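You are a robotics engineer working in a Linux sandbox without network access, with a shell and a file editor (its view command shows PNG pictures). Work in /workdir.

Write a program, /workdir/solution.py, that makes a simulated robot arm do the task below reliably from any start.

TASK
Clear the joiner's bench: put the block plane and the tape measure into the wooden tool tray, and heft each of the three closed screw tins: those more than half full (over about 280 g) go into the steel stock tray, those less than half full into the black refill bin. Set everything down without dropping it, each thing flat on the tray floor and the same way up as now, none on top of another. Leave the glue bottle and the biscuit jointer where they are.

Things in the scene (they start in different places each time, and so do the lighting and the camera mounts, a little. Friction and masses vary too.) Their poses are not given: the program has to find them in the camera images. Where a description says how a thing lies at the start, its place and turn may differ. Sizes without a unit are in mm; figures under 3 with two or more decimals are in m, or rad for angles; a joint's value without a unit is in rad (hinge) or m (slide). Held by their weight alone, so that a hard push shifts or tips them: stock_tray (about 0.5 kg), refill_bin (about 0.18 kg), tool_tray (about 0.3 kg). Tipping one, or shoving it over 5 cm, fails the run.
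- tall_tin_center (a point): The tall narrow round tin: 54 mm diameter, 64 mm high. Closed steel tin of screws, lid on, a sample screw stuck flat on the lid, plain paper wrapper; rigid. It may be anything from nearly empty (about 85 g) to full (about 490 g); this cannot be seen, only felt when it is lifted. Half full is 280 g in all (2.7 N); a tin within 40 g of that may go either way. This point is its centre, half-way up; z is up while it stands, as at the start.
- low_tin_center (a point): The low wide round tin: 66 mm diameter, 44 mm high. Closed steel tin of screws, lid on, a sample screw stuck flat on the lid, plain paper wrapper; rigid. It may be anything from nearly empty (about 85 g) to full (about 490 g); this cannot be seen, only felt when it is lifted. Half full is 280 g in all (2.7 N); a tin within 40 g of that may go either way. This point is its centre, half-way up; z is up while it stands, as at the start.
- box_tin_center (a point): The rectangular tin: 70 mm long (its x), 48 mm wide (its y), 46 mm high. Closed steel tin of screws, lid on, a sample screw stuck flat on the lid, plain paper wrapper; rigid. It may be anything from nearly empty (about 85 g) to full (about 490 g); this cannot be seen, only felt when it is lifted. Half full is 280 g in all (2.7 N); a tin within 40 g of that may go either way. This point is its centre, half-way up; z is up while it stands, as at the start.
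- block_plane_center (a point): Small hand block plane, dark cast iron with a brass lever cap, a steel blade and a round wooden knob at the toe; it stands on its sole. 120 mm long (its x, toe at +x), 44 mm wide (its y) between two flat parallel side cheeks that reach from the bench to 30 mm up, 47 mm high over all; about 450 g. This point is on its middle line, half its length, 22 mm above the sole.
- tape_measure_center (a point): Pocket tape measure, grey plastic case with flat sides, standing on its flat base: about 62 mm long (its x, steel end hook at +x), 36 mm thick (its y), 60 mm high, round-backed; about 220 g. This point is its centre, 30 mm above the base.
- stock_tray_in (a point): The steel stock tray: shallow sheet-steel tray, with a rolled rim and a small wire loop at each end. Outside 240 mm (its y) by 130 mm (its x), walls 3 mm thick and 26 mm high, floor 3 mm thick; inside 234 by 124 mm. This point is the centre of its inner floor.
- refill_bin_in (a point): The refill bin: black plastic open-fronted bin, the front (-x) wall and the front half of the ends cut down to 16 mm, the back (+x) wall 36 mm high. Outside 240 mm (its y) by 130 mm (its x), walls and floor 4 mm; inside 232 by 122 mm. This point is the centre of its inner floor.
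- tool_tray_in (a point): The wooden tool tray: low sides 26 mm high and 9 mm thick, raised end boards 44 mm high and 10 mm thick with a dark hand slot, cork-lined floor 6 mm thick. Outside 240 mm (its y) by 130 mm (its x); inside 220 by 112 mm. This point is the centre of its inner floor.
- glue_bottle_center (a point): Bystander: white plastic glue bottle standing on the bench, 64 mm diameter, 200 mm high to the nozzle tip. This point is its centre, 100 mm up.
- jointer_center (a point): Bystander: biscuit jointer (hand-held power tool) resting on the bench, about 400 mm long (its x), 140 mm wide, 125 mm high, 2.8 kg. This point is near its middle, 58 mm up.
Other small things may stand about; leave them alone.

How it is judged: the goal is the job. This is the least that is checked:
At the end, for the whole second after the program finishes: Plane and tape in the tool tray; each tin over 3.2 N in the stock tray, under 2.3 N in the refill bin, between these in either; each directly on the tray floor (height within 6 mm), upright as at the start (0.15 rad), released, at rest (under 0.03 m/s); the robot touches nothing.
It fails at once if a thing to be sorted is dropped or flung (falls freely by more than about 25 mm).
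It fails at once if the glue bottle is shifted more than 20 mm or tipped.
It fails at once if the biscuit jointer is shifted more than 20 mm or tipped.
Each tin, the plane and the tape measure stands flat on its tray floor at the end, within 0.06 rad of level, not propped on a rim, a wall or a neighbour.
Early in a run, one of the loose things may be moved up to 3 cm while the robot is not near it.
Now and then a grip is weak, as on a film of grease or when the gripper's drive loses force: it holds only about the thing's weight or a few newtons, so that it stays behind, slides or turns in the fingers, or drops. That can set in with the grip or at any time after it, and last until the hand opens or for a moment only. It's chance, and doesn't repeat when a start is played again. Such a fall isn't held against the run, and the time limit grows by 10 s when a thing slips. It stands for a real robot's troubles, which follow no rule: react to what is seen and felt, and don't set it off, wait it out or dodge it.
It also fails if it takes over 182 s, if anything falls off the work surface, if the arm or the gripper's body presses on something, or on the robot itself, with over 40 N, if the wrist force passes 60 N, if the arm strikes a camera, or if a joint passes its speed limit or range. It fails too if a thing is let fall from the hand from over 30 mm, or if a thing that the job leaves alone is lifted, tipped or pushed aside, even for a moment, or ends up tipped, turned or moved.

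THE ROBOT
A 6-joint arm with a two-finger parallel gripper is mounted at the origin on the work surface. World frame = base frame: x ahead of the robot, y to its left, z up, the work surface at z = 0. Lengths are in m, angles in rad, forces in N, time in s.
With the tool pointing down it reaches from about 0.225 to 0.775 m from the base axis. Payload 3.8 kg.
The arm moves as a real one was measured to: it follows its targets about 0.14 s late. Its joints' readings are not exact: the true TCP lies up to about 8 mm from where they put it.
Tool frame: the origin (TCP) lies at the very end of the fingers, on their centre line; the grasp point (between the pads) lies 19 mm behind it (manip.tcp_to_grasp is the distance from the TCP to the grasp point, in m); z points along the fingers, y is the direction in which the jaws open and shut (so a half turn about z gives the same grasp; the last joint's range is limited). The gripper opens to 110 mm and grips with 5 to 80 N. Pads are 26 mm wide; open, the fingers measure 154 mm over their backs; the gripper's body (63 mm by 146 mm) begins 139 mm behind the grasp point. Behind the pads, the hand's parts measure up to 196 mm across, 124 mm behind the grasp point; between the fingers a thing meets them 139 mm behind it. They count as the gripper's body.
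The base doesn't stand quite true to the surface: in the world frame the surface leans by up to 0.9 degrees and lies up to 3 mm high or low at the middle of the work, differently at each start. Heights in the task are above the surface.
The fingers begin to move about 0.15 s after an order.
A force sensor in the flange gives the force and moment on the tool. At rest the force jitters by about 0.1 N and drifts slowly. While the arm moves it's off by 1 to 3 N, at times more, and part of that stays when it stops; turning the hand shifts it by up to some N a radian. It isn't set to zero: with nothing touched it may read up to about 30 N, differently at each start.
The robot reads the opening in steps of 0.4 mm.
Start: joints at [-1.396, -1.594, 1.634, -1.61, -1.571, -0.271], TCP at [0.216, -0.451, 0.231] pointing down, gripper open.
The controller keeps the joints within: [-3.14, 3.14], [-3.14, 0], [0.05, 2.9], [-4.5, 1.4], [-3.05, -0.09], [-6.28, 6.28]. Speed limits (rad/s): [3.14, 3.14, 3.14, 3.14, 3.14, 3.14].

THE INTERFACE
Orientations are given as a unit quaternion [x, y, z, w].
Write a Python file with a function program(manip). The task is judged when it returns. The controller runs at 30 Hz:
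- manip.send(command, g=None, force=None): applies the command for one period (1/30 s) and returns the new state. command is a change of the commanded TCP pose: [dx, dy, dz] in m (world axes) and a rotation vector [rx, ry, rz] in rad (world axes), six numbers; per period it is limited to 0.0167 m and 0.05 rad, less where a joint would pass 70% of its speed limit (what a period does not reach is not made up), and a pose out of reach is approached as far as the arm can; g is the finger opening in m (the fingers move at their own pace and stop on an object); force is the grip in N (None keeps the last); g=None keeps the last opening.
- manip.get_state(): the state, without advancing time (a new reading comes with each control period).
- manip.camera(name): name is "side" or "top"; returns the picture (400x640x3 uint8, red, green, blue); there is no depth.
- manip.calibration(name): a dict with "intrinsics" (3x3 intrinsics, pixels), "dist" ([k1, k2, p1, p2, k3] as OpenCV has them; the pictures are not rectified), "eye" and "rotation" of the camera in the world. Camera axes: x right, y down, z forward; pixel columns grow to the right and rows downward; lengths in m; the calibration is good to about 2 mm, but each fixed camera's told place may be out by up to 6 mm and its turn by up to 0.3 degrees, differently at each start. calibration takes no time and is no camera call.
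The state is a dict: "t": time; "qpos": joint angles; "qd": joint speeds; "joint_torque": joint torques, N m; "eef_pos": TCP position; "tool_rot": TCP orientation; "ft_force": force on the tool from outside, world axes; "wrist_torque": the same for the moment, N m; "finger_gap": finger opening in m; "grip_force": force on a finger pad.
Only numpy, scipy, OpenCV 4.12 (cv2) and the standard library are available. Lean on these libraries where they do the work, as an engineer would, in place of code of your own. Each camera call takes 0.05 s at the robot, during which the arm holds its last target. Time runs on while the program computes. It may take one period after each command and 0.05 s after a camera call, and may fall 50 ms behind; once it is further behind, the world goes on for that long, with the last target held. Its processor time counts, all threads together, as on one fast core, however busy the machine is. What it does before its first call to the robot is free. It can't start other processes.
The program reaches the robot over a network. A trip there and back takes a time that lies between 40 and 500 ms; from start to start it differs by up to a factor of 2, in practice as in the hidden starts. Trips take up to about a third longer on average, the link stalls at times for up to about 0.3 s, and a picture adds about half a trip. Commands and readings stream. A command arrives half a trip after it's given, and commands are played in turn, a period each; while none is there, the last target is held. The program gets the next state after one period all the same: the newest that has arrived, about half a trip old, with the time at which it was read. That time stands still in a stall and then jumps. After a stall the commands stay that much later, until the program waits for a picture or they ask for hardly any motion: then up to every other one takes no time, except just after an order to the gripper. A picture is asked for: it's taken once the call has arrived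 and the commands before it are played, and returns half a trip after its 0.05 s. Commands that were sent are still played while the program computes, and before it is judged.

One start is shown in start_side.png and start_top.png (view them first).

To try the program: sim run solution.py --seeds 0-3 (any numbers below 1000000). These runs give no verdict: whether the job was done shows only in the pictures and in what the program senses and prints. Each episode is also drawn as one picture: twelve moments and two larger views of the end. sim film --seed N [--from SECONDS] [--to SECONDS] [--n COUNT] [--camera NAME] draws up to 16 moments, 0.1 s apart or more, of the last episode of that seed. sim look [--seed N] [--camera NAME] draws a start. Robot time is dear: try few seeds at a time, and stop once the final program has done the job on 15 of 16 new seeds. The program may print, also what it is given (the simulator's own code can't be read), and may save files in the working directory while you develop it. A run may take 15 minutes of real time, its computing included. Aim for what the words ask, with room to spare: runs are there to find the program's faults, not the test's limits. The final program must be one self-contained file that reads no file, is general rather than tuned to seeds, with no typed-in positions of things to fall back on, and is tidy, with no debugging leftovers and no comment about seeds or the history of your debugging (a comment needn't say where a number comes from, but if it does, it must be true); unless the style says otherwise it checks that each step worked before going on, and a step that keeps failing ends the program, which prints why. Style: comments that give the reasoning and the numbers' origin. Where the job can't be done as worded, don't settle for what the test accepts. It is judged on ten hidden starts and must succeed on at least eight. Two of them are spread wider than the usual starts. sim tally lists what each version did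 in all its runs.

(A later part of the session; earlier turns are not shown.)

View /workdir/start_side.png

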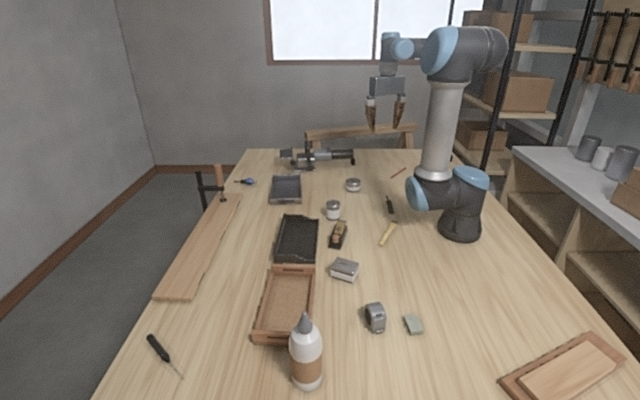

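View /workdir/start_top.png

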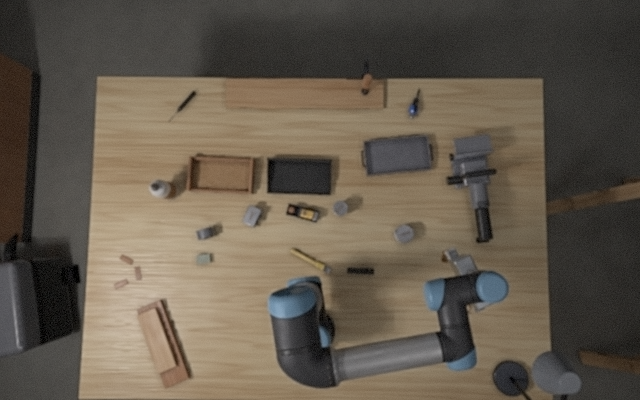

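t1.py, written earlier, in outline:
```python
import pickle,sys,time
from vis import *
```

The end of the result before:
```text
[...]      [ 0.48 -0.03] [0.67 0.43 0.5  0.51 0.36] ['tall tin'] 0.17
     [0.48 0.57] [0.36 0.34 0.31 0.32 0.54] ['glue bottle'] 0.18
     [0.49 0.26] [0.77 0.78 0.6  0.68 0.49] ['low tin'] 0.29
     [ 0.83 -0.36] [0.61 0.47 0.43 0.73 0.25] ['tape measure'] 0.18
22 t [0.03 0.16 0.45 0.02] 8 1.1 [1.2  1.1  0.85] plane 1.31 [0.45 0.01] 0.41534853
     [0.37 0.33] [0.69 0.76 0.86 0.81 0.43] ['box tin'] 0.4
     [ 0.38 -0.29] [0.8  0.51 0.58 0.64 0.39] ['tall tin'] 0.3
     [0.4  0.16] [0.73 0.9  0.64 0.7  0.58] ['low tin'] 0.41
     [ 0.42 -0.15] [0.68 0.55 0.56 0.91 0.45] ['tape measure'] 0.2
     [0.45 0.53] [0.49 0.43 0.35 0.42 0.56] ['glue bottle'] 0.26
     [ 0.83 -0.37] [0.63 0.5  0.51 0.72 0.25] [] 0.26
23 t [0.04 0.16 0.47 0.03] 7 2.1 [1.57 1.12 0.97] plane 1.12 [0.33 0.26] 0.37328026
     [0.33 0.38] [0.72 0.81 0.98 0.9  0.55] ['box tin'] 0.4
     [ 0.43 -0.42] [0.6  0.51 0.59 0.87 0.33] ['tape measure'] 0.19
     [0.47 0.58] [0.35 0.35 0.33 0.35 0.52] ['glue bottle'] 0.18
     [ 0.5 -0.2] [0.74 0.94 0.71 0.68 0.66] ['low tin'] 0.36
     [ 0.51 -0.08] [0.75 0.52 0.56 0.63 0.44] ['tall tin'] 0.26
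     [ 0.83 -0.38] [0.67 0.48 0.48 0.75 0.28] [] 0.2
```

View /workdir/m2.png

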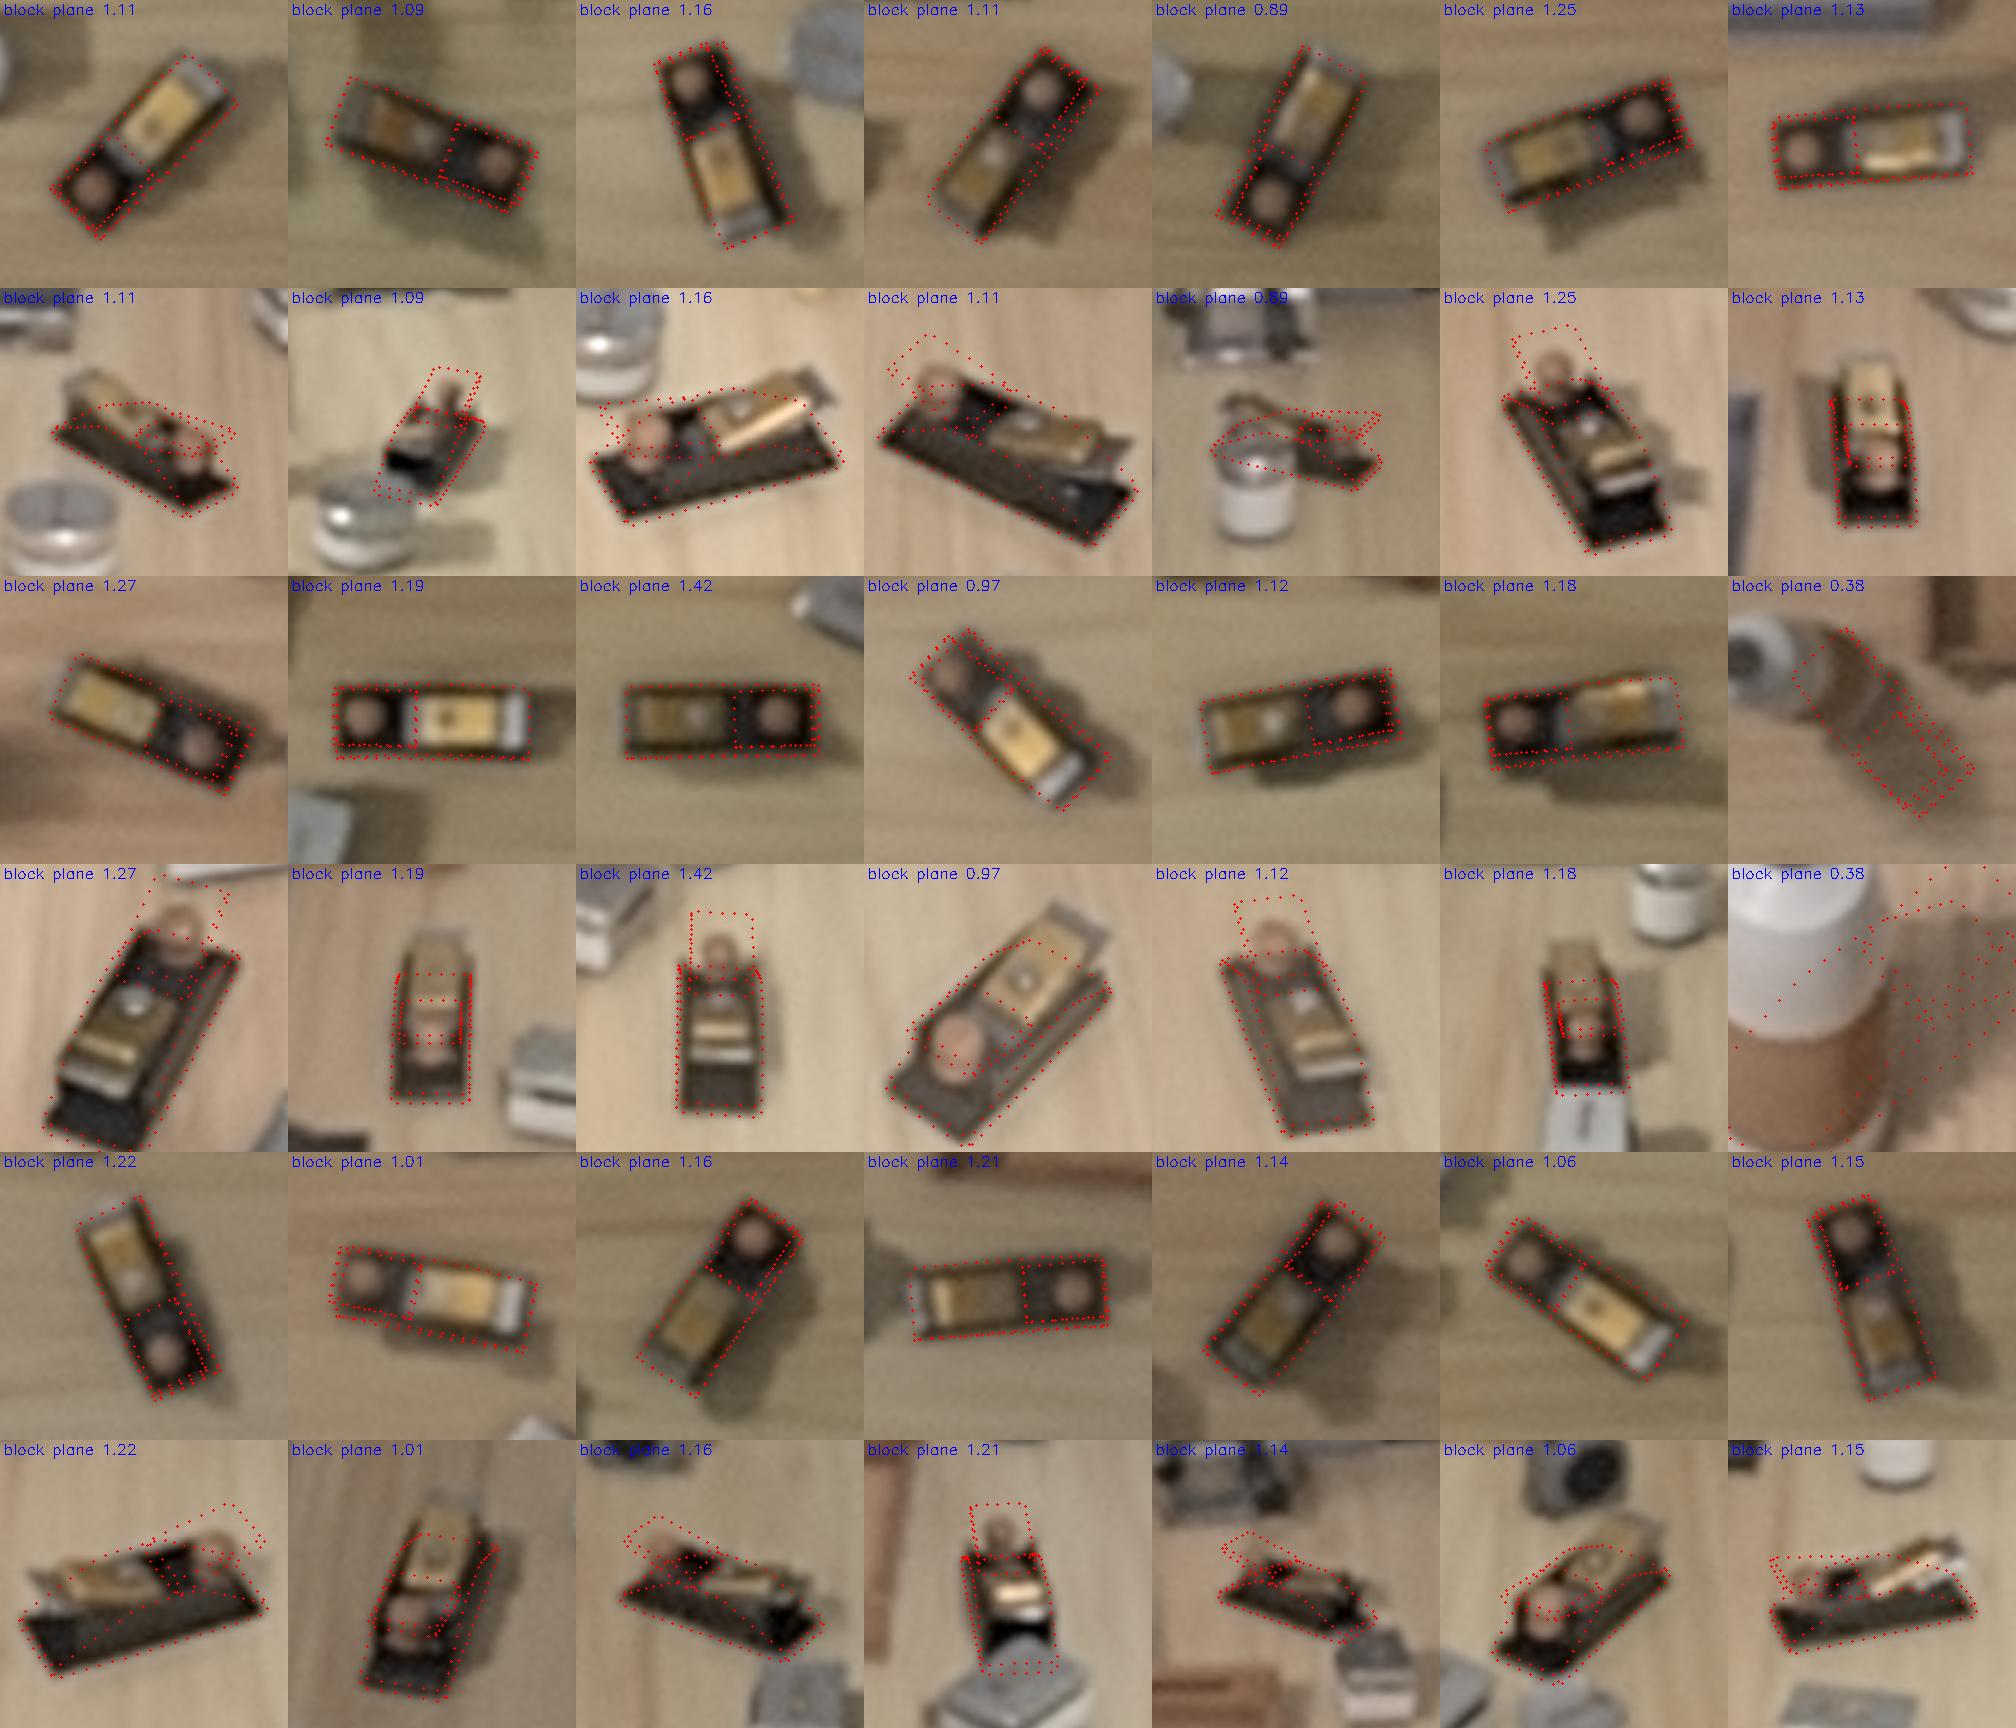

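```bash
cd /workdir; cat > t2.py <<'E'
from t1 import *
o=[]
for s in (13,14,21,9):
    d=pickle.load(open(f'data/s{s}.pkl','rb'))
    rig=Rig([d['cal'][c] for c in CAMERAS]); ims=[np.mean(d[c],0).astype(np.uint8) for c in CAMERAS]
    v=View(rig.cameras[0],ims[0]); sl=np.s_[130:270,100:540]
    o.append(np.hstack([ims[0][sl][...,::-1],np.dstack([v.maps[k][sl]*230 for k in('grey','dark','red')]).astype(np.uint8),ims[1][140:400,200:460,::-1][::-1][::-1][np.linspace(0,259,140).astype(int)][:,np.linspace(0,259,140).astype(int)]]))
cv2.imwrite('m.png',cv2.resize(np.vstack(o),None,fx=2,fy=2,interpolation=cv2.INTER_CUBIC))
E
python3 t2.py
```

View /workdir/m.png

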